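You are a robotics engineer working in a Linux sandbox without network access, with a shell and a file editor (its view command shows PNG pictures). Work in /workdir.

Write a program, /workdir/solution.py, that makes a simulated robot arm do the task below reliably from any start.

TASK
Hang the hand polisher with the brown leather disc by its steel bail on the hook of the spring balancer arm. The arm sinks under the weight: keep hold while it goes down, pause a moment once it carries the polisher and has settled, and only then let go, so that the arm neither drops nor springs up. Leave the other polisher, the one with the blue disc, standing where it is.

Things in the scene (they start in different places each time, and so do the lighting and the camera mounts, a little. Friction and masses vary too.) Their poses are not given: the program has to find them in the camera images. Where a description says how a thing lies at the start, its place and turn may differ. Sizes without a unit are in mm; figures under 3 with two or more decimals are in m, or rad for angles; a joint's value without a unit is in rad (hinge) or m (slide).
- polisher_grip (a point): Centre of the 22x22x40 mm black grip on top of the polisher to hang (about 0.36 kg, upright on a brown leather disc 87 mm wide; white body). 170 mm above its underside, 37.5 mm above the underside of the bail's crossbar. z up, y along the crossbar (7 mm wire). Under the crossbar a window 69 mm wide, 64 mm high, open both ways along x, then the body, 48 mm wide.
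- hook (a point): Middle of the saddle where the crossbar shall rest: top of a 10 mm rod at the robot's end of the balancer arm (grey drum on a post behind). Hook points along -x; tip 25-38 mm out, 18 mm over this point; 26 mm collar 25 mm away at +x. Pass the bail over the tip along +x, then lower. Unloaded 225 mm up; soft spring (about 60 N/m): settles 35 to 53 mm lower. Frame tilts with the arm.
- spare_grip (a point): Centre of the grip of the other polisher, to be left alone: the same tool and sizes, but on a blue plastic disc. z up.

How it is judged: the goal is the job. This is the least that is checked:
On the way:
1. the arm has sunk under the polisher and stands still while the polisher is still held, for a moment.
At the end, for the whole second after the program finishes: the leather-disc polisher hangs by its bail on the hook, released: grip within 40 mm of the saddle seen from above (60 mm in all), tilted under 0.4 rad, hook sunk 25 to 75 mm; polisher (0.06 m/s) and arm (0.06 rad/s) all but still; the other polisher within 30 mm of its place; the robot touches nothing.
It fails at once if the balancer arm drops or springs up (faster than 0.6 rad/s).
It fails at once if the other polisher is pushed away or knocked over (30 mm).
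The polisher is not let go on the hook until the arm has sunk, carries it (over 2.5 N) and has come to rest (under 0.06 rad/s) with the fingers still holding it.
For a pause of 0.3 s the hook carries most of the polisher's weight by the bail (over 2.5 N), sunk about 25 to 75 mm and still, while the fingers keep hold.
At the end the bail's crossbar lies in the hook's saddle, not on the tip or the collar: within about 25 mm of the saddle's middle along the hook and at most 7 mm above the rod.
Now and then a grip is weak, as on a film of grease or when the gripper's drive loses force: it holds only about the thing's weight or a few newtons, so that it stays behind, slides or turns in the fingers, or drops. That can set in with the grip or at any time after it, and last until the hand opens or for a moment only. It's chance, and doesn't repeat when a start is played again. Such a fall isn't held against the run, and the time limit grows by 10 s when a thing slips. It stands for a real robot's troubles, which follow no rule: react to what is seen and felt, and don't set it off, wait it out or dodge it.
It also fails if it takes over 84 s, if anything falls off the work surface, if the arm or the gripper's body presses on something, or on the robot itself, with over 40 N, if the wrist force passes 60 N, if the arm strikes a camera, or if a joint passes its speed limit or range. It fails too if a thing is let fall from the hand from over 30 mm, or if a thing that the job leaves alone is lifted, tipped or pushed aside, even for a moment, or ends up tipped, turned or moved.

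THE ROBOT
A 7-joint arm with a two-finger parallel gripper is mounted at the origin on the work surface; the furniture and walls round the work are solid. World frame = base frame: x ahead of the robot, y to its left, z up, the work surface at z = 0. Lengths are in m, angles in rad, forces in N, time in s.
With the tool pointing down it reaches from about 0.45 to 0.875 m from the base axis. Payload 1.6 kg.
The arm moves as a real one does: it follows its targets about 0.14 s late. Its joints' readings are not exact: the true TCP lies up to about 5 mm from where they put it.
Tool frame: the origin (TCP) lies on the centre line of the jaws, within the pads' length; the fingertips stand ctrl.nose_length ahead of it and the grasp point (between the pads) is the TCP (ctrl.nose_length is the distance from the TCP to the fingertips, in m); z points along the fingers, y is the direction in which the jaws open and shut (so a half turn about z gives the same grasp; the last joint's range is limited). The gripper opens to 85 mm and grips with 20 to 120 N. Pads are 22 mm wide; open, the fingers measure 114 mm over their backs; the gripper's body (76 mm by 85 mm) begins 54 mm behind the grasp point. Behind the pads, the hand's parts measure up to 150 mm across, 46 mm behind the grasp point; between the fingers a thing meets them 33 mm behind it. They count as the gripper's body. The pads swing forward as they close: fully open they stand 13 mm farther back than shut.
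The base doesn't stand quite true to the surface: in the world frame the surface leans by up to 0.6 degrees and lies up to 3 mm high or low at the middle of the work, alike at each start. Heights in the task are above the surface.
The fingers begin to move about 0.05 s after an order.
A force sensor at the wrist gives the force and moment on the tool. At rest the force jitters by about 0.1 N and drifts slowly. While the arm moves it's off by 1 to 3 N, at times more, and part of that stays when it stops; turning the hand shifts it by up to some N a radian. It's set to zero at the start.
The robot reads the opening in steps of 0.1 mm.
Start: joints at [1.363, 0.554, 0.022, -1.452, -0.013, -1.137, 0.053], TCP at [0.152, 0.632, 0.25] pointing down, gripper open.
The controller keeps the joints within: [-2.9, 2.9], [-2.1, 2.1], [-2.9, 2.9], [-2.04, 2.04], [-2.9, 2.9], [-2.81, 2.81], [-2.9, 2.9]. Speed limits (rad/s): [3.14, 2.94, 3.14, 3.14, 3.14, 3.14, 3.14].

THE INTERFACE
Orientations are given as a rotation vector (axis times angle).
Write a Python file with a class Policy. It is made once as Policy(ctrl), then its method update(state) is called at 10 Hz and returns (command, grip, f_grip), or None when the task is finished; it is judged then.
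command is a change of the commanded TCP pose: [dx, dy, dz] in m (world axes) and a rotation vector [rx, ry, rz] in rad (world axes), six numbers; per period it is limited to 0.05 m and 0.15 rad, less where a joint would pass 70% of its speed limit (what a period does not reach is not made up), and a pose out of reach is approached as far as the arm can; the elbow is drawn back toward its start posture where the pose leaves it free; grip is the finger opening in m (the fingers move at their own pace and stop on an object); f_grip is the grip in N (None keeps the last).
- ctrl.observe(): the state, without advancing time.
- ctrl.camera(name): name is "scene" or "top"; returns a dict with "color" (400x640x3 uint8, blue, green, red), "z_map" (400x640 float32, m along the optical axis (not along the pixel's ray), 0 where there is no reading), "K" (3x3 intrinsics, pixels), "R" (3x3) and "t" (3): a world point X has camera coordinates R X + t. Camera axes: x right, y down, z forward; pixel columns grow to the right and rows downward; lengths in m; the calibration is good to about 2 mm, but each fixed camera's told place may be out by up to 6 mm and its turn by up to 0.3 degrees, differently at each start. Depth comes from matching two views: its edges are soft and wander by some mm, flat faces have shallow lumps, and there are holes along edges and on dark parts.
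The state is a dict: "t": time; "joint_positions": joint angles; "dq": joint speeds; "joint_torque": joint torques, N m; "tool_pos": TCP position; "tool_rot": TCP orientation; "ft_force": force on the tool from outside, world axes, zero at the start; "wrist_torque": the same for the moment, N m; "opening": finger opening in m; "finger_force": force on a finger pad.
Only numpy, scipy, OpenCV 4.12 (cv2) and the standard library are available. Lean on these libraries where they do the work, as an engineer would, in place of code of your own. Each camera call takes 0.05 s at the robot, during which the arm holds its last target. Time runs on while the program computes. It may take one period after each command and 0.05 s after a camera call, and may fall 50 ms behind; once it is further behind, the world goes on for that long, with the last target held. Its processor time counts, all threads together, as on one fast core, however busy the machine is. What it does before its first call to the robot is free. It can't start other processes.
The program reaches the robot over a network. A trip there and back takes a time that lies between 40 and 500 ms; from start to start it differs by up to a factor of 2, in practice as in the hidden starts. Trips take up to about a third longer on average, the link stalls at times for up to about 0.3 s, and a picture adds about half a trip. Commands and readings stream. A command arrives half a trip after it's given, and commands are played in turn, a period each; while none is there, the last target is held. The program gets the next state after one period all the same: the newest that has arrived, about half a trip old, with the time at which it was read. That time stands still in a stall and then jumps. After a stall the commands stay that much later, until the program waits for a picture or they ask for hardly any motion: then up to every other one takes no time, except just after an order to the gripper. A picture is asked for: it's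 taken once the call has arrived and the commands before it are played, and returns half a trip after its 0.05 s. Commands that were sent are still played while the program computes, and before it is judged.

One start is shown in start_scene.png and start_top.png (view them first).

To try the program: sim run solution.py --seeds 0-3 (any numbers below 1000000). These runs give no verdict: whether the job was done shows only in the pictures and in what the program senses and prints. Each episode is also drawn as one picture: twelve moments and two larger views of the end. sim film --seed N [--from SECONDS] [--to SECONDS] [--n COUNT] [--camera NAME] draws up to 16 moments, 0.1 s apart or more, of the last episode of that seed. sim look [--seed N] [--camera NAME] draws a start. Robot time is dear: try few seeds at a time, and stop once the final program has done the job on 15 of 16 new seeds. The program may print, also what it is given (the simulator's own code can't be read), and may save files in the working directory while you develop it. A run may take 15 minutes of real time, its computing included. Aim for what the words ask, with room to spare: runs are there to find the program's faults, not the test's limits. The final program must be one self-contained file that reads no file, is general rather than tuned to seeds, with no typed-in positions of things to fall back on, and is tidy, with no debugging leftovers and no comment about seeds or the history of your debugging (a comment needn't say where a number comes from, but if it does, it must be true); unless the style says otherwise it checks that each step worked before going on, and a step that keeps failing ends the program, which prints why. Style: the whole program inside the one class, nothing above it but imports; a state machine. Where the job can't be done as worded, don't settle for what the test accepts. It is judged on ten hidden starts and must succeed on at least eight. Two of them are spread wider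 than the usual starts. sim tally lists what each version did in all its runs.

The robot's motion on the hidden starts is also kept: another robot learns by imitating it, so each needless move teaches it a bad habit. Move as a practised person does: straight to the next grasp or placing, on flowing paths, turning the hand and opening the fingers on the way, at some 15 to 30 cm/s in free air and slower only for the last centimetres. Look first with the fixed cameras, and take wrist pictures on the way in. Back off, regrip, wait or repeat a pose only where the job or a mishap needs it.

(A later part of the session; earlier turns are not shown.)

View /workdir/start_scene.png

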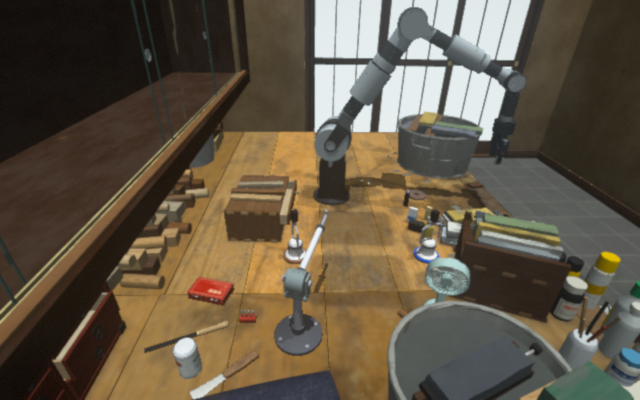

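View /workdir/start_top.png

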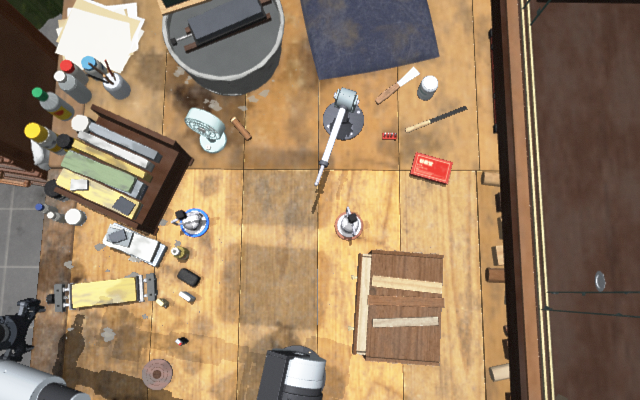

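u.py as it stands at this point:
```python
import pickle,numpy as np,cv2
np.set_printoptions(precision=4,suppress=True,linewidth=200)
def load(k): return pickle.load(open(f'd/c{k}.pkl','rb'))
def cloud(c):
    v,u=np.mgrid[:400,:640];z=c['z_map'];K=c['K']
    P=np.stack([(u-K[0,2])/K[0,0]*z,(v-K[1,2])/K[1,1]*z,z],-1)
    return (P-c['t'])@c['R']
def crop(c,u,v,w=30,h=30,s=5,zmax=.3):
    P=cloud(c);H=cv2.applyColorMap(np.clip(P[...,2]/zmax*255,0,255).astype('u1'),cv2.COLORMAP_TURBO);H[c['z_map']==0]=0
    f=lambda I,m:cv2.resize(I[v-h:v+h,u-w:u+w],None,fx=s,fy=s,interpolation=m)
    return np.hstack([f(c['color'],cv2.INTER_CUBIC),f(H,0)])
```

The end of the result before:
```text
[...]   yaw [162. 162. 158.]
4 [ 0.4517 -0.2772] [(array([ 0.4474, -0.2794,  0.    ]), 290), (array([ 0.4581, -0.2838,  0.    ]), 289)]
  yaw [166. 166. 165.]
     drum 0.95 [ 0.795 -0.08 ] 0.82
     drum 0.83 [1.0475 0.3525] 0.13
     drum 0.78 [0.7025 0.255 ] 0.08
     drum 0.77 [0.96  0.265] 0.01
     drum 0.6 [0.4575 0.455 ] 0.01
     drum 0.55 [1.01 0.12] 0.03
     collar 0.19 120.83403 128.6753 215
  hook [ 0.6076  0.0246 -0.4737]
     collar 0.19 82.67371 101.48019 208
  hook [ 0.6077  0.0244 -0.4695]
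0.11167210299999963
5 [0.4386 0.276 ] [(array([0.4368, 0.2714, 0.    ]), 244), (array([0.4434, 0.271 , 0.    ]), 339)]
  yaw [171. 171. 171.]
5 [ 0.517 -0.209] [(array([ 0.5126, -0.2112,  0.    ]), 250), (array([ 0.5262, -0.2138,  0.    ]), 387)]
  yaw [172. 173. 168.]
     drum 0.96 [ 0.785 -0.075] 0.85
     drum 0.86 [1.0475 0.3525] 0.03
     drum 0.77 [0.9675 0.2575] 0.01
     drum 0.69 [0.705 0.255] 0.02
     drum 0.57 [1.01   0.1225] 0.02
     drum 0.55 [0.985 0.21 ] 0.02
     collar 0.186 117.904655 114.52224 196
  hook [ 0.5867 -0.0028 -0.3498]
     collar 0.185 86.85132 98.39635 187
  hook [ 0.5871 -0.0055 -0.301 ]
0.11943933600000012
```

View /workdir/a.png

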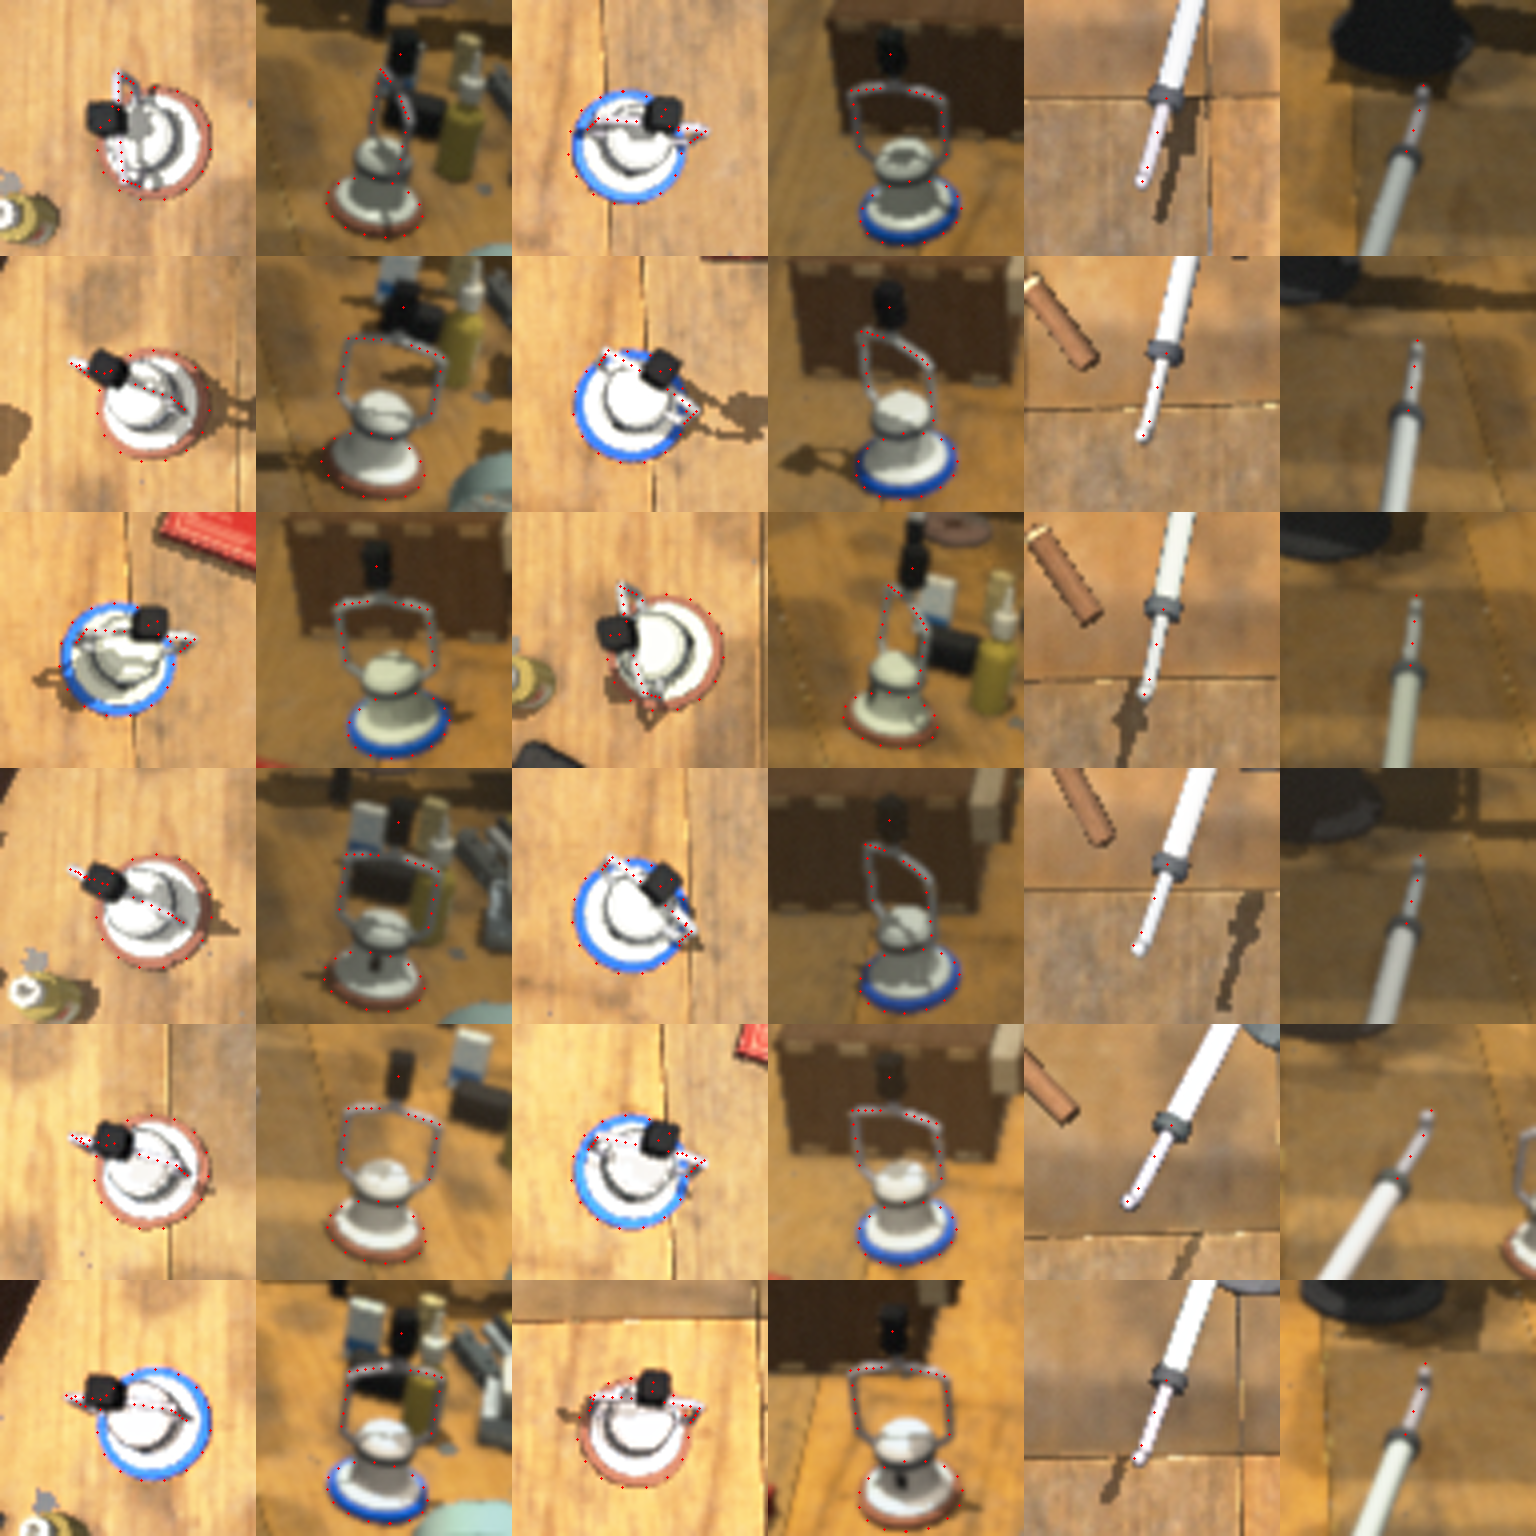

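```bash
cd /workdir; mkdir -p l; grep -v "print('     " per.py > exp.py; cat >> exp.py <<'E'

    def __init__(self,ctrl):
        self.ctrl=ctrl;self.g=None;self.log=[];self.pics={};self.grip=0.085;self.tag=''
    def path(self,legs):
        pts,T=[self.cmd.copy()],[0]
        for p,v,polar in legs:
            a=pts[-1];p=np.array(p,float);L=np.linspace(a,p,21)
            if polar:
                r=np.linspace(np.hypot(*a[:2]),np.hypot(*p[:2]),21);z=np.linspace(np.arctan2(a[1],a[0]),np.arctan2(p[1],p[0]),21)
                L[:,0],L[:,1]=r*np.cos(z),r*np.sin(z)
            for q in L[1:]:
                d=q-pts[-1];T.append(T[-1]+max(np.linalg.norm(d[:3])/v,abs(d[3])/1.1,1e-6));pts.append(q)
        t=np.arange(-0.5,T[-1]+0.7,0.02);pts=np.array(pts)
        X=np.c_[[np.interp(t,T,c) for c in pts.T]].T
        w=np.hanning(27);X=ndimage.convolve1d(X,w/w.sum(),axis=0,mode='nearest')
        for q in X[(t>-0.16)&(t<T[-1]+0.36)][::5]: yield q
    def wait(self,n):
        for _ in range(n): yield self.cmd
    def script(self):
        V=[self.prepare(self.ctrl.camera(n)) for n in('top','scene')]
        r=self.standing_polishers(V[0])[:2];xy=min(r,key=lambda a:a[2])[1]
        F=[np.r_[xy,0],self.fit_body(V[1],np.r_[xy,0],2)[0]];yaw=self.bail_yaw(V,F)
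        _,pv,h=self.find_arm(V[0]);Hs=[self.fit_hook(v,pv,h) for v in V];H=np.mean(Hs,0);f=np.mean(F,0)
        yaw=min((yaw+k*np.pi for k in(-1,0)),key=lambda y:abs(y-self.cmd[3])+abs(y-H[2]))
        print(F,yaw,Hs);self.pics['H']=Hs
        az=np.arctan2(f[1],f[0]);a0=np.arctan2(self.cmd[1],self.cmd[0]);am=az+0.3*(a0-az);rm=np.hypot(*f[:2])*.7+.3*.65
        self.tag='reach';self.grip=.06
        yield from self.path([([rm*np.cos(am),rm*np.sin(am),.31,self.cmd[3]+.8*(yaw-self.cmd[3])],.3,1),([*f[:2],.25,yaw],.3,1),([*f[:2],.2,yaw],.2,0),([*f[:2],.172,yaw],.08,0)])
        self.tag='pre';yield from self.wait(6)
        self.tag='close';self.grip=0;yield from self.wait(12)
        u=np.array([np.cos(H[2]),np.sin(H[2])]);pre=H[:2]-.07*u;z=.262+.0395
        self.tag='carry'
        yield from self.path([([*f[:2],.21,yaw],.12,0),([*pre,z,H[2]],.25,1)])
        self.tag='look';yield from self.wait(3)
        self.pics['pre']=(self.ctrl.camera('scene'),self.ctrl.camera('top'),self.cmd.copy());yield from self.wait(6)
        self.tag='in';yield from self.path([([*H[:2],z,H[2]],.1,0)]);yield from self.wait(8)
        self.tag='down';yield from self.path([([*H[:2],.2645-.044,H[2]],.03,0)])
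        self.tag='hold';yield from self.wait(15)
        self.pics['hold']=(self.ctrl.camera('scene'),self.ctrl.camera('top'),self.cmd.copy())
        self.tag='open';self.grip=.06;yield from self.wait(12)
        self.tag='up';yield from self.path([([*H[:2],.30,H[2]],.15,0)]);yield from self.wait(5)
        self.pics['end']=(self.ctrl.camera('scene'),self.ctrl.camera('top'),self.cmd.copy())
    def update(self,s):
        if self.g is None:
            R=Rotation.from_rotvec(s['tool_rot']).as_matrix();self.cmd=np.r_[s['tool_pos'],np.arctan2(R[1,0],R[0,0])];self.g=self.script()
        q=next(self.g,None)
        self.log.append((self.tag,self.cmd.copy(),s))
        if q is None:
            import pickle;pickle.dump((self.log,self.pics),open('l/%d.pkl'%(self.pics['H'][0][0]*1e4),'wb'));return None
        d=q-self.cmd;self.cmd=q.copy()
        return np.r_[d[:3],0,0,d[3]],self.grip,60
E
sim run exp.py --seeds 0-1; ls l pics
cat > lg.py <<'E'
from u import *
import sys
L,_=pickle.load(open(sys.argv[1],'rb'))
np.set_printoptions(precision=2,suppress=True,linewidth=220,floatmode='fixed',sign=' ')
for tag,c,s in L:
    print(f"{s['t']:5.2f} {tag:6s} cz {c[2]*1e3:.1f}",' '.join(f'{x*1e3:.1f}' for x in s['tool_pos']),s['ft_force'],s['wrist_torque'],f"{s['opening']*1e3:.1f} {s['finger_force']:.0f}",s['joint_torque'][[1,3,5]])
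E
python3 lg.py l/$(ls l|head -1)
```

```text
seed 0: ran (21.97 s, 0.09 s of it while the program computed)
  peaks (forces smoothed over 0.04 s; joint_speed as a share of its limit): {'wrist_N': 3.98, 'joint_speed': 0.19}
  printed:
    [array([0.42297529, 0.27167167, 0.        ]), array([0.42121928, 0.27272005, 0.        ])] -0.41887902047863923 [array([ 0.55772081,  0.03428824, -0.33876513]), array([ 0.550966  ,  0.03576986, -0.29655676])]
seed 1: ran (23.22 s, 0.09 s of it while the program computed)
  peaks (forces smoothed over 0.04 s; joint_speed as a share of its limit): {'wrist_N': 4.02, 'joint_speed': 0.26}
  printed:
    [array([0.36703309, 0.24837852, 0.        ]), array([0.37625836, 0.23920325, 0.        ])] 1.7976891295541595 [array([ 0.57835311,  0.04030293, -0.18472518]), array([ 0.58218737,  0.03368046, -0.17406133])]
seed 0 drawn, picture: /workdir/pics/film_8_0.png
seed 1 drawn, picture: /workdir/pics/film_8_1.png
2 run
l:
5577.pkl
5783.pkl

pics:
film_8_0.png
film_8_1.png
 0.00 reach  cz 249.9 151.7 631.6 249.9 [ 0.00  0.00  0.00] [-0.00 -0.00 -0.01] 85.4 0 [-45.32  12.77   0.02]
 0.91 reach  cz 249.9 151.7 631.6 249.9 [ 0.09 -0.06  0.05] [ 0.00  0.00  0.01] 85.4 0 [-45.48  12.76   0.04]
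 1.02 reach  cz 250.6 151.7 631.6 249.9 [-0.13 -0.17 -0.17] [ 0.00 -0.01  0.02] 85.4 0 [-45.47  12.84   0.06]
 1.09 reach  cz 252.8 151.7 631.6 249.9 [ 0.08  0.16  0.04] [-0.01 -0.00 -0.02] 85.4 0 [-45.50  12.72  -0.03]
 1.22 reach  cz 256.6 151.7 631.6 249.9 [ 0.17  0.10 -0.27] [ 0.01 -0.00 -0.01] 69.8 0 [-46.94  12.28   0.02]
 1.29 reach  cz 261.2 152.2 631.4 250.3 [-0.62 -0.21 -0.13] [-0.01  0.01  0.00] 60.5 0 [-46.78  11.14  -0.09]
 1.41 reach  cz 265.9 156.4 629.0 251.4 [-0.75  1.36 -0.63] [ 0.03  0.06 -0.00] 60.0 0 [-49.82  10.40  -0.06]
 1.52 reach  cz 270.6 169.2 620.8 253.6 [ 0.03  1.48 -0.52] [ 0.03  0.04  0.01] 60.0 0 [-50.56  10.65  -0.10]
 1.61 reach  cz 275.3 186.6 609.8 257.1 [ 0.19  1.99  0.76] [ 0.02  0.01 -0.00] 60.0 0 [-47.54  10.61  -0.45]
 1.70 reach  cz 280.0 206.6 595.9 261.5 [ 0.75  0.08 -0.27] [-0.00 -0.02  0.00] 60.0 0 [-44.76  10.68  -0.47]
 1.81 reach  cz 284.7 230.2 577.9 266.8 [ 0.72  0.53 -1.01] [-0.03 -0.05 -0.01] 60.0 0 [-43.31  10.72  -0.37]
 1.91 reach  cz 289.5 251.0 560.4 271.6 [ 2.13 -1.01  0.17] [-0.03 -0.06 -0.00] 60.0 0 [-42.69  10.84  -0.34]
 2.01 reach  cz 294.2 270.6 542.2 276.3 [ 2.57 -1.42  0.12] [-0.03 -0.05 -0.01] 60.0 0 [-42.09  10.78  -0.36]
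 2.11 reach  cz 298.9 289.1 523.3 281.0 [ 2.06 -0.70  0.29] [-0.02 -0.06 -0.01] 60.0 0 [-41.37  10.82  -0.32]
 2.19 reach  cz 303.2 303.7 507.2 284.9 [ 1.38 -1.17 -0.41] [-0.06 -0.09 -0.03] 60.0 0 [-40.93  10.83  -0.40]
 2.31 reach  cz 304.3 322.9 483.9 290.5 [ 2.30 -0.56  1.30] [-0.06 -0.09 -0.02] 60.0 0 [-40.04  10.88  -0.39]
 2.41 reach  cz 299.5 338.0 463.5 295.2 [ 3.57 -2.08 -0.44] [-0.07 -0.09 -0.03] 60.0 0 [-39.20  10.92  -0.35]
 2.52 reach  cz 289.2 353.2 440.9 300.2 [ 1.84 -2.90 -0.47] [-0.09 -0.09 -0.03] 60.0 0 [-37.97  10.62  -0.32]
 2.61 reach  cz 276.7 365.2 421.4 303.5 [ 2.68 -3.14 -0.34] [-0.10 -0.10 -0.04] 60.0 0 [-35.44   9.96  -0.33]
 2.71 reach  cz 263.4 376.9 398.9 304.0 [ 2.59 -2.15 -0.68] [-0.08 -0.09 -0.03] 60.0 0 [-32.15   9.25   0.61]
 2.82 reach  cz 248.4 389.2 373.5 298.5 [ 3.22 -2.94  0.28] [-0.11 -0.09 -0.05] 60.0 0 [-30.54   9.09   0.46]
 2.91 reach  cz 230.9 398.5 350.9 289.4 [ 3.49 -4.45 -0.14] [-0.14 -0.09 -0.04] 60.0 0 [-31.80   9.61   0.45]
 3.01 reach  cz 213.2 407.4 325.8 277.3 [ 1.12 -5.87  0.39] [-0.13 -0.09 -0.04] 60.0 0 [-27.64  10.17   0.44]
 3.11 reach  cz 199.0 414.8 302.4 264.6 [ 4.01 -3.40  0.03] [-0.18 -0.10 -0.04] 60.0 0 [-18.49  10.22   0.59]
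 3.19 reach  cz 188.8 419.1 287.2 252.5 [ 2.73 -6.07  0.70] [-0.20 -0.09 -0.06] 60.0 0 [-15.57  10.38   0.53]
 3.31 reach  cz 181.0 422.5 274.7 233.1 [ 3.71 -6.33 -0.23] [-0.21 -0.11 -0.06] 60.0 0 [-19.95  10.20   0.55]
 3.42 reach  cz 175.4 423.1 271.4 214.8 [ 1.62 -5.10  0.25] [-0.19 -0.08 -0.05] 60.0 0 [-28.44  10.04   0.50]
 3.50 reach  cz 172.6 422.9 271.1 202.8 [ 3.07 -4.32 -1.02] [-0.17 -0.08 -0.06] 60.0 0 [-31.77   9.84   0.46]
 3.62 reach  cz 172.0 422.7 271.7 190.0 [ 2.21 -4.90 -1.04] [-0.16 -0.08 -0.05] 60.0 0 [-31.58   9.13   0.40]
 3.71 pre    cz 172.0 422.5 272.2 182.5 [ 2.49 -5.16 -0.30] [-0.15 -0.08 -0.05] 60.0 0 [-31.67   9.05   0.40]
 3.80 pre    cz 172.0 422.4 272.4 177.2 [ 2.74 -4.91 -0.04] [-0.15 -0.08 -0.05] 60.0 0 [-33.24   8.94   0.40]
 3.88 pre    cz 172.0 422.3 272.5 174.4 [ 2.77 -4.77 -0.32] [-0.15 -0.06 -0.05] 60.0 0 [-33.39   8.94   0.33]
 4.01 pre    cz 172.0 422.3 272.7 173.0 [ 2.52 -4.24 -0.02] [-0.15 -0.10 -0.05] 60.0 0 [-31.30   8.55   0.42]
 4.11 pre    cz 172.0 422.2 273.0 172.6 [ 2.58 -4.40  0.07] [-0.16 -0.08 -0.04] 60.0 0 [-33.18   8.42   0.41]
 4.21 pre    cz 172.0 422.1 272.9 172.3 [ 2.62 -4.57  0.01] [-0.13 -0.07 -0.04] 60.0 0 [-35.57   8.35   0.52]
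 4.32 close  cz 172.0 422.1 272.8 172.0 [ 2.68 -4.36 -0.20] [-0.14 -0.09 -0.05] 60.0 0 [-38.78   8.32   0.38]
 4.40 close  cz 172.0 422.1 272.7 171.9 [ 2.34 -4.49 -0.08] [-0.16 -0.08 -0.06] 60.0 0 [-38.46   8.34   0.38]
 4.52 close  cz 172.0 422.2 272.7 172.1 [ 2.49 -4.60 -0.29] [-0.14 -0.07 -0.04] 60.0 0 [-37.52   8.34   0.42]
 4.59 close  cz 172.0 422.2 272.7 172.3 [ 2.75 -4.54 -0.26] [-0.15 -0.08 -0.06] 60.0 0 [-37.41   8.31   0.38]
 4.70 close  cz 172.0 422.2 272.7 172.4 [ 2.40 -4.46 -0.17] [-0.16 -0.06 -0.05] 50.5 0 [-37.53   8.35   0.36]
 4.81 close  cz 172.0 422.2 272.7 172.4 [ 2.38 -4.74 -0.17] [-0.15 -0.07 -0.04] 34.3 0 [-37.61   8.38   0.45]
 4.92 close  cz 172.0 422.3 272.3 172.3 [ 3.53 -0.65 -3.40] [ 1.00 -0.36 -0.08] 21.0 58 [-38.44  10.52  -0.21]
 5.00 close  cz 172.0 422.1 272.7 172.0 [ 2.26 -4.81 -3.65] [-0.19 -0.01 -0.05] 21.0 59 [-39.63   9.47  -0.16]
 5.11 close  cz 172.0 422.2 272.8 172.1 [ 2.29 -4.83 -3.31] [-0.17 -0.11 -0.06] 21.0 59 [-39.49   9.24  -0.13]
 5.21 close  cz 172.0 422.4 272.8 172.3 [ 2.44 -4.81 -3.39] [-0.17 -0.08 -0.05] 21.0 59 [-39.10   8.97  -0.33]
 5.31 close  cz 172.0 422.3 272.7 172.3 [ 2.44 -4.81 -3.53] [-0.18 -0.08 -0.05] 21.0 59 [-38.97   9.25  -0.26]
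 5.41 close  cz 172.0 422.3 272.7 172.4 [ 2.38 -4.54 -3.34] [-0.17 -0.09 -0.06] 21.0 59 [-39.06   9.35  -0.25]
 5.51 carry  cz 172.0 422.3 272.7 172.4 [ 2.41 -4.74 -3.25] [-0.19 -0.09 -0.05] 21.0 59 [-39.01   9.36  -0.17]
 5.58 carry  cz 172.1 422.2 272.7 172.4 [ 2.45 -4.74 -3.32] [-0.17 -0.09 -0.05] 21.0 59 [-39.02   9.31  -0.29]
 5.70 carry  cz 173.8 422.2 272.6 172.4 [ 2.25 -4.60 -3.38] [-0.17 -0.09 -0.06] 21.0 59 [-39.15   9.35  -0.12]
 5.81 carry  cz 179.4 422.2 272.6 172.4 [ 2.56 -4.40 -3.46] [-0.17 -0.09 -0.05] 21.0 59 [-39.10   9.45  -0.15]
 5.92 carry  cz 189.0 422.1 272.6 172.4 [ 2.68 -4.66 -3.36] [-0.16 -0.09 -0.06] 21.0 59 [-39.50   9.36  -0.01]
 6.02 carry  cz 200.5 422.2 272.6 172.9 [ 2.66 -4.24 -3.37] [-0.15 -0.12 -0.04] 21.0 59 [-41.90  10.65  -0.55]
 6.12 carry  cz 211.4 421.3 271.8 174.8 [ 2.18 -4.67 -4.02] [-0.21 -0.06 -0.05] 21.0 59 [-45.69  14.24  -0.32]
 6.21 carry  cz 221.3 421.4 271.8 180.2 [ 2.01 -5.16 -3.69] [-0.16 -0.09 -0.04] 21.0 59 [-46.76  13.87  -0.50]
 6.31 carry  cz 230.7 422.3 271.8 189.9 [ 1.54 -4.96 -3.79] [-0.12 -0.08 -0.05] 21.0 59 [-42.68  13.37  -0.46]
 6.39 carry  cz 240.0 423.6 270.2 199.6 [ 2.08 -4.26 -3.53] [-0.08 -0.05 -0.07] 21.0 59 [-38.06  13.08  -0.39]
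 6.51 carry  cz 249.3 428.5 261.3 212.6 [ 0.35 -4.15 -3.65] [-0.04 -0.03 -0.04] 21.0 59 [-35.27  13.31  -0.37]
 6.60 carry  cz 258.7 435.7 247.2 221.7 [ 1.82 -4.67 -3.63] [-0.08 -0.06 -0.06] 21.0 59 [-35.90  13.61  -0.40]
 6.71 carry  cz 268.0 445.6 225.9 232.0 [ 3.86 -4.34 -2.30] [-0.13 -0.09 -0.04] 21.0 59 [-36.07  13.98  -0.46]
 6.79 carry  cz 277.4 453.1 208.1 239.7 [ 2.59 -4.99 -3.68] [-0.16 -0.09 -0.04] 21.0 59 [-35.98  14.11  -0.54]
 6.92 carry  cz 286.7 463.1 180.7 251.3 [ 1.34 -4.26 -2.43] [-0.15 -0.11 -0.03] 21.0 59 [-35.33  14.36  -0.49]
 6.99 carry  cz 294.7 468.3 164.1 258.3 [ 3.22 -4.69 -2.77] [-0.15 -0.11 -0.05] 21.0 59 [-35.00  14.61  -0.42]
 7.11 carry  cz 299.6 475.3 137.9 269.3 [ 2.42 -3.59 -2.69] [-0.15 -0.11 -0.05] 21.0 59 [-34.34  14.73  -0.34]
 7.21 carry  cz 301.3 480.0 115.3 278.6 [ 2.35 -4.10 -2.89] [-0.15 -0.10 -0.05] 21.0 59 [-33.64  14.87  -0.39]
 7.32 carry  cz 301.5 484.0 91.6 288.4 [ 3.32 -4.05 -2.98] [-0.19 -0.10 -0.05] 21.0 59 [-31.47  14.79  -0.46]
 7.40 look   cz 301.5 486.0 76.0 294.8 [ 2.58 -4.54 -1.89] [-0.23 -0.11 -0.06] 21.0 59 [-29.51  14.61  -0.32]
 7.49 look   cz 301.5 487.3 63.2 299.7 [ 2.60 -5.11 -2.00] [-0.33 -0.12 -0.04] 21.0 59 [-27.67  14.49  -0.35]
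 7.60 look   cz 301.5 487.8 57.8 301.8 [ 2.79 -4.72 -3.34] [-0.24 -0.09 -0.05] 21.0 59 [-29.87  14.81  -0.30]
 7.72 look   cz 301.5 488.2 57.7 302.0 [ 2.93 -3.93 -3.52] [-0.13 -0.08 -0.05] 21.0 59 [-32.60  12.99  -0.43]
 8.65 look   cz 301.5 487.9 57.5 301.9 [ 2.76 -4.56 -3.39] [-0.13 -0.08 -0.03] 21.0 59 [-31.39  11.82   0.32]
 8.72 look   cz 301.5 488.0 57.5 301.9 [ 2.80 -4.31 -3.25] [-0.14 -0.10 -0.04] 21.0 59 [-31.38  11.82   0.40]
 8.85 look   cz 301.5 488.0 57.5 301.9 [ 2.67 -4.31 -3.27] [-0.15 -0.09 -0.05] 21.0 59 [-32.83  11.75   0.36]
 8.95 look   cz 301.5 488.0 57.3 301.8 [ 2.36 -4.39 -3.24] [-0.17 -0.09 -0.06] 21.0 59 [-32.69  11.96   0.37]
 9.04 look   cz 301.5 488.0 57.4 301.8 [ 2.59 -4.35 -3.11] [-0.13 -0.08 -0.05] 21.0 59 [-32.67  11.90   0.45]
 9.14 in     cz 301.5 488.0 57.4 301.9 [ 2.59 -4.23 -3.04] [-0.15 -0.08 -0.05] 21.0 59 [-32.13  11.93   0.28]
 9.23 in     cz 301.5 488.0 57.3 301.9 [ 2.50 -4.41 -3.23] [-0.14 -0.10 -0.05] 21.0 59 [-31.91  11.87   0.44]
 9.35 in     cz 301.5 488.0 57.3 301.9 [ 2.71 -4.49 -3.21] [-0.15 -0.09 -0.05] 21.0 59 [-31.94  11.92   0.42]
 9.44 in     cz 301.5 488.0 57.3 301.9 [ 2.47 -4.38 -2.92] [-0.14 -0.08 -0.05] 21.0 59 [-32.02  11.87   0.35]
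 9.54 in     cz 301.5 488.0 57.3 301.9 [ 2.63 -4.40 -3.39] [-0.16 -0.10 -0.05] 21.0 59 [-31.78  11.90   0.39]
 9.64 in     cz 301.5 488.3 57.2 301.9 [ 3.02 -4.71 -3.07] [-0.15 -0.11 -0.04] 21.0 59 [-29.65  13.31   0.38]
 9.74 in     cz 301.5 488.9 56.7 301.8 [ 1.72 -4.37 -3.40] [-0.14  0.02 -0.05] 21.0 59 [-18.45  17.05  -0.05]
 9.85 in     cz 301.5 493.1 55.5 302.6 [ 2.19 -4.09 -2.66] [-0.14 -0.02 -0.05] 21.0 59 [-13.50  16.60  -0.34]
 9.95 in     cz 301.5 500.3 53.3 302.7 [ 2.08 -3.86 -3.49] [-0.14 -0.05 -0.04] 21.0 59 [-18.18  16.17  -0.35]
10.05 in     cz 301.5 509.3 50.3 302.2 [ 2.43 -3.37 -3.61] [-0.13 -0.08 -0.04] 21.0 59 [-24.00  15.84  -0.38]
10.12 in     cz 301.5 516.3 47.8 301.8 [ 2.95 -3.69 -4.06] [-0.15 -0.09 -0.04] 21.0 59 [-26.26  15.76  -0.39]
10.24 in     cz 301.5 527.3 44.0 301.6 [ 1.62 -3.44 -2.77] [-0.14 -0.09 -0.05] 21.0 59 [-27.06  15.66  -0.34]
10.33 in     cz 301.5 535.9 41.2 301.7 [ 3.15 -4.52 -3.78] [-0.14 -0.13 -0.04] 21.0 59 [-28.88  15.24  -0.42]
10.44 in     cz 301.5 544.9 38.4 301.6 [ 2.65 -3.50 -3.13] [-0.15 -0.15 -0.05] 21.0 59 [-33.49  14.61  -0.50]
10.54 in     cz 301.5 550.6 36.8 301.4 [ 3.57 -4.74 -3.03] [-0.17 -0.15 -0.06] 21.0 59 [-36.40  14.41  -0.51]
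10.64 in     cz 301.5 553.3 36.2 301.3 [ 2.98 -4.99 -3.36] [-0.15 -0.14 -0.04] 21.0 59 [-34.75  14.92  -0.41]
10.73 in     cz 301.5 554.1 35.8 301.5 [ 2.73 -4.52 -3.31] [-0.17 -0.10 -0.05] 21.0 59 [-36.54  15.35  -0.48]
10.84 in     cz 301.5 554.5 35.8 301.4 [ 2.65 -4.32 -3.29] [-0.15 -0.12 -0.05] 21.0 59 [-39.91  14.16  -0.31]
10.95 in     cz 301.5 554.9 35.9 301.9 [ 2.77 -4.32 -3.36] [-0.13 -0.09 -0.04] 21.0 59 [-38.51  12.38  -0.15]
11.04 in     cz 301.5 555.0 35.8 302.3 [ 2.70 -4.28 -3.26] [-0.14 -0.10 -0.05] 21.0 59 [-37.70  11.89  -0.11]
11.15 in     cz 301.5 554.7 35.7 302.2 [ 2.43 -4.29 -3.71] [-0.15 -0.10 -0.06] 21.0 59 [-37.80  12.27   0.14]
11.22 down   cz 301.5 554.5 35.6 302.1 [ 2.66 -4.33 -3.42] [-0.15 -0.07 -0.03] 21.0 59 [-37.99  12.22   0.30]
11.32 down   cz 301.5 554.3 35.5 302.0 [ 2.24 -4.34 -3.56] [-0.15 -0.07 -0.04] 21.0 59 [-38.07  12.12   0.43]
11.44 down   cz 301.0 554.4 35.5 302.0 [ 2.48 -4.44 -3.66] [-0.15 -0.09 -0.03] 21.0 59 [-38.13  12.13   0.40]
11.54 down   cz 299.7 554.4 35.5 301.9 [ 2.46 -4.35 -3.63] [-0.15 -0.08 -0.07] 21.0 59 [-37.99  12.21   0.45]
11.64 down   cz 297.2 554.5 35.5 301.9 [ 2.25 -4.43 -3.29] [-0.16 -0.09 -0.04] 21.0 59 [-37.92  12.22   0.52]
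11.74 down   cz 294.3 554.5 35.5 301.9 [ 2.54 -4.45 -3.50] [-0.16 -0.07 -0.05] 21.0 59 [-37.56  12.07   0.38]
11.84 down   cz 291.3 554.5 35.5 301.5 [ 2.42 -4.58 -3.34] [-0.15 -0.08 -0.05] 21.0 59 [-36.95  11.94   0.38]
11.94 down   cz 288.3 554.5 35.5 300.5 [ 3.07 -4.13 -3.33] [-0.16 -0.09 -0.04] 21.0 59 [-33.69  11.93   0.46]
12.05 down   cz 285.3 554.5 35.5 298.8 [ 2.49 -4.25 -3.53] [-0.15 -0.10 -0.05] 21.0 59 [-26.77  11.83   0.45]
12.13 down   cz 282.3 554.5 35.5 296.7 [ 2.71 -4.39 -3.40] [-0.16 -0.09 -0.04] 21.0 59 [-27.12  11.99   0.42]
12.23 down   cz 279.3 554.5 35.5 293.4 [ 2.63 -4.08 -2.94] [-0.15 -0.07 -0.04] 21.0 59 [-29.02  12.06   0.52]
12.33 down   cz 276.3 554.4 35.5 290.0 [ 2.82 -3.88 -2.71] [-0.16 -0.08 -0.05] 21.0 59 [-29.80  12.02   0.39]
12.43 down   cz 273.3 554.5 35.5 286.8 [ 2.43 -4.01 -3.12] [-0.14 -0.09 -0.05] 21.0 59 [-29.67  11.88   0.43]
12.53 down   cz 270.3 554.5 35.5 283.8 [ 2.71 -3.45 -2.96] [-0.15 -0.12 -0.05] 21.0 59 [-29.43  11.85   0.42]
12.63 down   cz 267.3 554.5 35.5 280.8 [ 2.30 -4.01 -2.80] [-0.13 -0.09 -0.04] 21.0 59 [-29.55  11.90   0.52]
12.72 down   cz 264.3 554.5 35.5 278.1 [ 2.63 -4.25 -3.01] [-0.13 -0.10 -0.05] 21.0 59 [-29.52  11.73   0.39]
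12.85 down   cz 261.3 554.5 35.5 274.3 [ 2.35 -4.35 -3.06] [-0.14 -0.10 -0.04] 21.0 59 [-29.76  11.79   0.48]
12.94 down   cz 258.3 554.5 35.5 271.6 [ 2.70 -4.55 -3.17] [-0.15 -0.09 -0.05] 21.0 59 [-29.67  11.72   0.36]
13.03 down   cz 255.3 554.5 35.5 269.1 [ 2.87 -4.94 -3.25] [-0.15 -0.09 -0.04] 21.0 59 [-29.87  11.74   0.39]
13.14 down   cz 252.3 554.5 35.5 265.6 [ 2.72 -4.82 -1.95] [-0.17 -0.06 -0.04] 21.0 59 [-29.71  11.32   0.39]
13.24 down   cz 249.3 554.6 35.4 262.7 [ 2.36 -4.50 -2.20] [-0.20 -0.04 -0.05] 21.0 59 [-29.18  11.21   0.51]
13.35 down   cz 246.3 554.5 35.4 259.4 [ 2.60 -4.57 -1.46] [-0.20 -0.03 -0.04] 21.0 59 [-29.25  11.15   0.46]
13.41 down   cz 243.3 554.5 35.4 257.7 [ 2.36 -4.43 -1.75] [-0.20 -0.01 -0.04] 21.0 59 [-29.26  11.09   0.45]
13.53 down   cz 240.3 554.5 35.4 253.9 [ 2.14 -3.85 -1.77] [-0.20 -0.01 -0.05] 21.0 59 [-29.34  11.05   0.51]
13.63 down   cz 237.3 554.5 35.4 250.9 [ 2.00 -4.73 -1.55] [-0.22  0.02 -0.07] 21.0 59 [-29.39  10.92   0.59]
13.74 down   cz 234.3 554.5 35.4 247.6 [ 2.06 -4.55 -0.89] [-0.22  0.03 -0.03] 21.0 59 [-29.40  10.89   0.61]
13.85 down   cz 231.3 554.5 35.4 244.4 [ 1.74 -4.54 -0.53] [-0.22  0.07 -0.05] 21.0 59 [-29.30  10.85   0.75]
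13.95 down   cz 228.3 554.5 35.4 241.4 [ 1.06 -4.63 -0.39] [-0.23  0.09 -0.04] 21.0 59 [-29.42  10.72   0.72]
14.04 down   cz 225.3 554.5 35.4 238.6 [ 1.73 -4.24 -0.44] [-0.23  0.10 -0.06] 21.0 59 [-29.32  10.70   0.63]
14.15 down   cz 222.8 554.5 35.4 235.3 [ 1.63 -4.07 -0.30] [-0.26  0.12 -0.05] 21.0 60 [-29.31  10.57   0.74]
14.24 down   cz 221.1 554.5 35.4 232.6 [ 1.68 -4.90 -0.08] [-0.29  0.11 -0.04] 21.0 60 [-29.31  10.65   0.67]
14.33 down   cz 220.6 554.5 35.4 229.9 [ 1.92 -4.98  0.28] [-0.33  0.09 -0.06] 21.0 60 [-29.36  10.42   0.71]
14.44 down   cz 220.5 554.6 35.4 226.7 [ 2.22 -5.08 -0.33] [-0.34  0.04 -0.04] 21.0 60 [-29.80  10.24   0.60]
14.55 hold   cz 220.5 554.7 35.3 223.9 [ 2.47 -5.42  0.25] [-0.40 -0.05 -0.05] 21.0 60 [-30.78  10.05   0.46]
14.62 hold   cz 220.5 554.7 35.3 222.5 [ 2.69 -5.75  0.12] [-0.41 -0.10 -0.04] 21.0 60 [-31.10   9.91   0.39]
14.74 hold   cz 220.5 554.7 35.4 221.3 [ 2.78 -5.38  0.04] [-0.40 -0.11 -0.05] 21.0 60 [-30.69   9.80   0.38]
14.84 hold   cz 220.5 554.7 35.5 221.1 [ 2.75 -5.38  0.34] [-0.37 -0.10 -0.07] 21.0 60 [-30.89   9.54   0.41]
14.94 hold   cz 220.5 554.6 35.5 220.9 [ 2.82 -5.47  0.39] [-0.38 -0.12 -0.03] 21.0 60 [-31.82   9.48   0.39]
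15.03 hold   cz 220.5 554.6 35.5 220.8 [ 2.84 -5.25  0.45] [-0.35 -0.13 -0.04] 21.0 60 [-32.70   9.51   0.30]
15.14 hold   cz 220.5 554.5 35.5 220.7 [ 2.65 -4.91  0.42] [-0.34 -0.13 -0.02] 21.0 60 [-34.23   9.44   0.45]
15.24 hold   cz 220.5 554.5 35.5 220.6 [ 3.08 -4.90  0.55] [-0.31 -0.13 -0.04] 21.0 60 [-35.71   9.44   0.37]
15.34 hold   cz 220.5 554.5 35.5 220.5 [ 2.76 -5.02  0.45] [-0.30 -0.14 -0.03] 21.0 60 [-37.53   9.54   0.41]
15.44 hold   cz 220.5 554.5 35.5 220.4 [ 2.77 -5.00  0.54] [-0.30 -0.15 -0.03] 21.0 60 [-39.29   9.59   0.30]
15.54 hold   cz 220.5 554.4 35.5 220.5 [ 2.76 -5.04  0.43] [-0.30 -0.12 -0.06] 21.0 60 [-38.65   9.61   0.39]
15.63 hold   cz 220.5 554.4 35.5 220.6 [ 2.97 -4.93  0.26] [-0.28 -0.09 -0.04] 21.0 60 [-38.18   9.59   0.36]
15.73 hold   cz 220.5 554.4 35.5 220.8 [ 2.88 -4.75  0.36] [-0.28 -0.08 -0.05] 21.0 60 [-38.21   9.63   0.43]
15.84 hold   cz 220.5 554.4 35.5 220.8 [ 2.75 -4.62  0.13] [-0.27 -0.08 -0.04] 21.0 60 [-38.29   9.71   0.43]
15.93 hold   cz 220.5 554.4 35.5 220.9 [ 2.92 -4.61  0.44] [-0.25 -0.05 -0.05] 21.0 60 [-38.34   9.71   0.56]
16.02 open   cz 220.5 554.4 35.5 220.9 [ 2.70 -4.89  0.39] [-0.26 -0.04 -0.05] 21.0 60 [-38.38   9.78   0.49]
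16.99 open   cz 220.5 554.4 35.5 220.9 [ 2.21 -4.56  0.34] [-0.21  0.01 -0.05] 21.0 60 [-38.40  10.00   0.66]
17.10 open   cz 220.5 554.4 35.5 220.9 [ 2.34 -4.27  0.29] [-0.20  0.04 -0.06] 21.0 60 [-38.41  10.03   0.64]
17.18 open   cz 220.5 554.5 35.5 220.9 [ 2.24 -4.35  0.25] [-0.18  0.04 -0.05] 21.0 60 [-38.45  10.09   0.62]
17.29 open   cz 220.5 554.6 35.6 220.9 [ 2.69 -4.58 -0.01] [-0.13 -0.09 -0.05] 35.6 0 [-38.75  10.01   0.35]
17.38 open   cz 220.5 554.7 35.7 220.9 [ 2.94 -4.48  0.01] [-0.14 -0.09 -0.06] 49.2 0 [-39.29   9.87   0.33]
17.49 open   cz 220.5 554.7 35.5 220.9 [ 2.62 -4.63 -0.23] [-0.17 -0.06 -0.04] 59.9 0 [-38.70   9.48   0.19]
17.59 open   cz 220.5 554.7 35.5 221.0 [ 2.66 -4.32 -0.31] [-0.16 -0.08 -0.04] 60.0 0 [-38.34   9.86   0.16]
17.68 open   cz 220.5 554.6 35.5 220.9 [ 2.30 -4.43 -0.31] [-0.16 -0.06 -0.04] 60.0 0 [-38.43   9.78   0.08]
17.79 open   cz 220.5 554.6 35.5 220.9 [ 2.46 -4.53 -0.44] [-0.16 -0.07 -0.05] 60.0 0 [-38.59   9.75  -0.03]
17.89 open   cz 220.5 554.6 35.5 220.9 [ 2.44 -4.30 -0.26] [-0.16 -0.07 -0.05] 60.0 0 [-38.54   9.71  -0.04]
17.99 open   cz 220.5 554.6 35.5 220.9 [ 2.59 -4.40 -0.22] [-0.15 -0.08 -0.05] 60.0 0 [-38.65   9.78  -0.10]
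18.09 up     cz 220.5 554.6 35.5 220.9 [ 2.34 -4.58 -0.16] [-0.15 -0.08 -0.05] 60.0 0 [-38.54   9.74  -0.12]
18.17 up     cz 220.7 554.6 35.5 220.9 [ 2.59 -4.28 -0.27] [-0.15 -0.06 -0.04] 60.0 0 [-38.49   9.81  -0.18]
18.28 up     cz 222.8 554.6 35.5 220.9 [ 2.73 -4.45 -0.48] [-0.16 -0.08 -0.05] 60.0 0 [-38.47   9.78  -0.35]
18.40 up     cz 229.7 554.6 35.5 220.9 [ 2.71 -4.51 -0.39] [-0.16 -0.09 -0.05] 60.0 0 [-38.63   9.83  -0.41]
18.48 up     cz 241.8 554.6 35.5 220.9 [ 2.51 -4.61 -0.40] [-0.16 -0.06 -0.05] 60.0 0 [-38.64   9.83  -0.47]
18.60 up     cz 256.5 554.1 35.4 221.3 [ 2.26 -4.17 -0.14] [-0.14 -0.09 -0.05] 60.0 0 [-41.32  12.53  -0.49]
18.67 up     cz 271.5 553.3 35.4 222.5 [ 2.31 -4.45 -1.07] [-0.13 -0.06 -0.05] 60.0 0 [-45.03  14.91  -0.39]
18.79 up     cz 285.2 553.6 35.4 231.0 [ 2.95 -4.18  0.07] [-0.14 -0.09 -0.02] 60.0 0 [-46.08  14.57  -0.63]
18.90 up     cz 294.9 554.2 35.4 244.5 [ 2.96 -3.96 -0.53] [-0.13 -0.07 -0.05] 60.0 0 [-41.36  14.23  -0.41]
18.98 up     cz 299.2 554.5 35.5 256.9 [ 2.84 -4.57 -0.69] [-0.15 -0.09 -0.05] 60.0 0 [-37.39  14.07  -0.47]
19.09 up     cz 300.0 554.6 35.5 273.0 [ 2.17 -4.90 -0.81] [-0.13 -0.09 -0.04] 60.0 0 [-34.67  13.96  -0.45]
19.18 up     cz 300.0 554.7 35.5 285.2 [ 1.72 -4.57  0.89] [-0.15 -0.07 -0.05] 60.0 0 [-30.80  13.46  -0.34]
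19.27 up     cz 300.0 554.8 35.5 294.1 [ 1.98 -4.32  0.21] [-0.14 -0.07 -0.06] 60.0 0 [-28.94  12.91  -0.26]
19.40 up     cz 300.0 554.6 35.5 299.3 [ 2.47 -4.68 -0.36] [-0.14 -0.07 -0.05] 60.0 0 [-31.85  13.65  -0.25]
19.46 up     cz 300.0 554.5 35.5 299.8 [ 2.57 -4.17  0.04] [-0.15 -0.09 -0.06] 60.0 0 [-33.81  14.01  -0.31]
19.57 up     cz 300.0 554.3 35.5 300.0 [ 2.98 -4.09 -0.12] [-0.14 -0.10 -0.04] 60.0 0 [-33.68  14.44  -0.23]
19.68 up     cz 300.0 554.4 35.5 300.1 [ 2.81 -4.04 -0.07] [-0.14 -0.09 -0.05] 60.0 0 [-34.35  14.30  -0.37]
```

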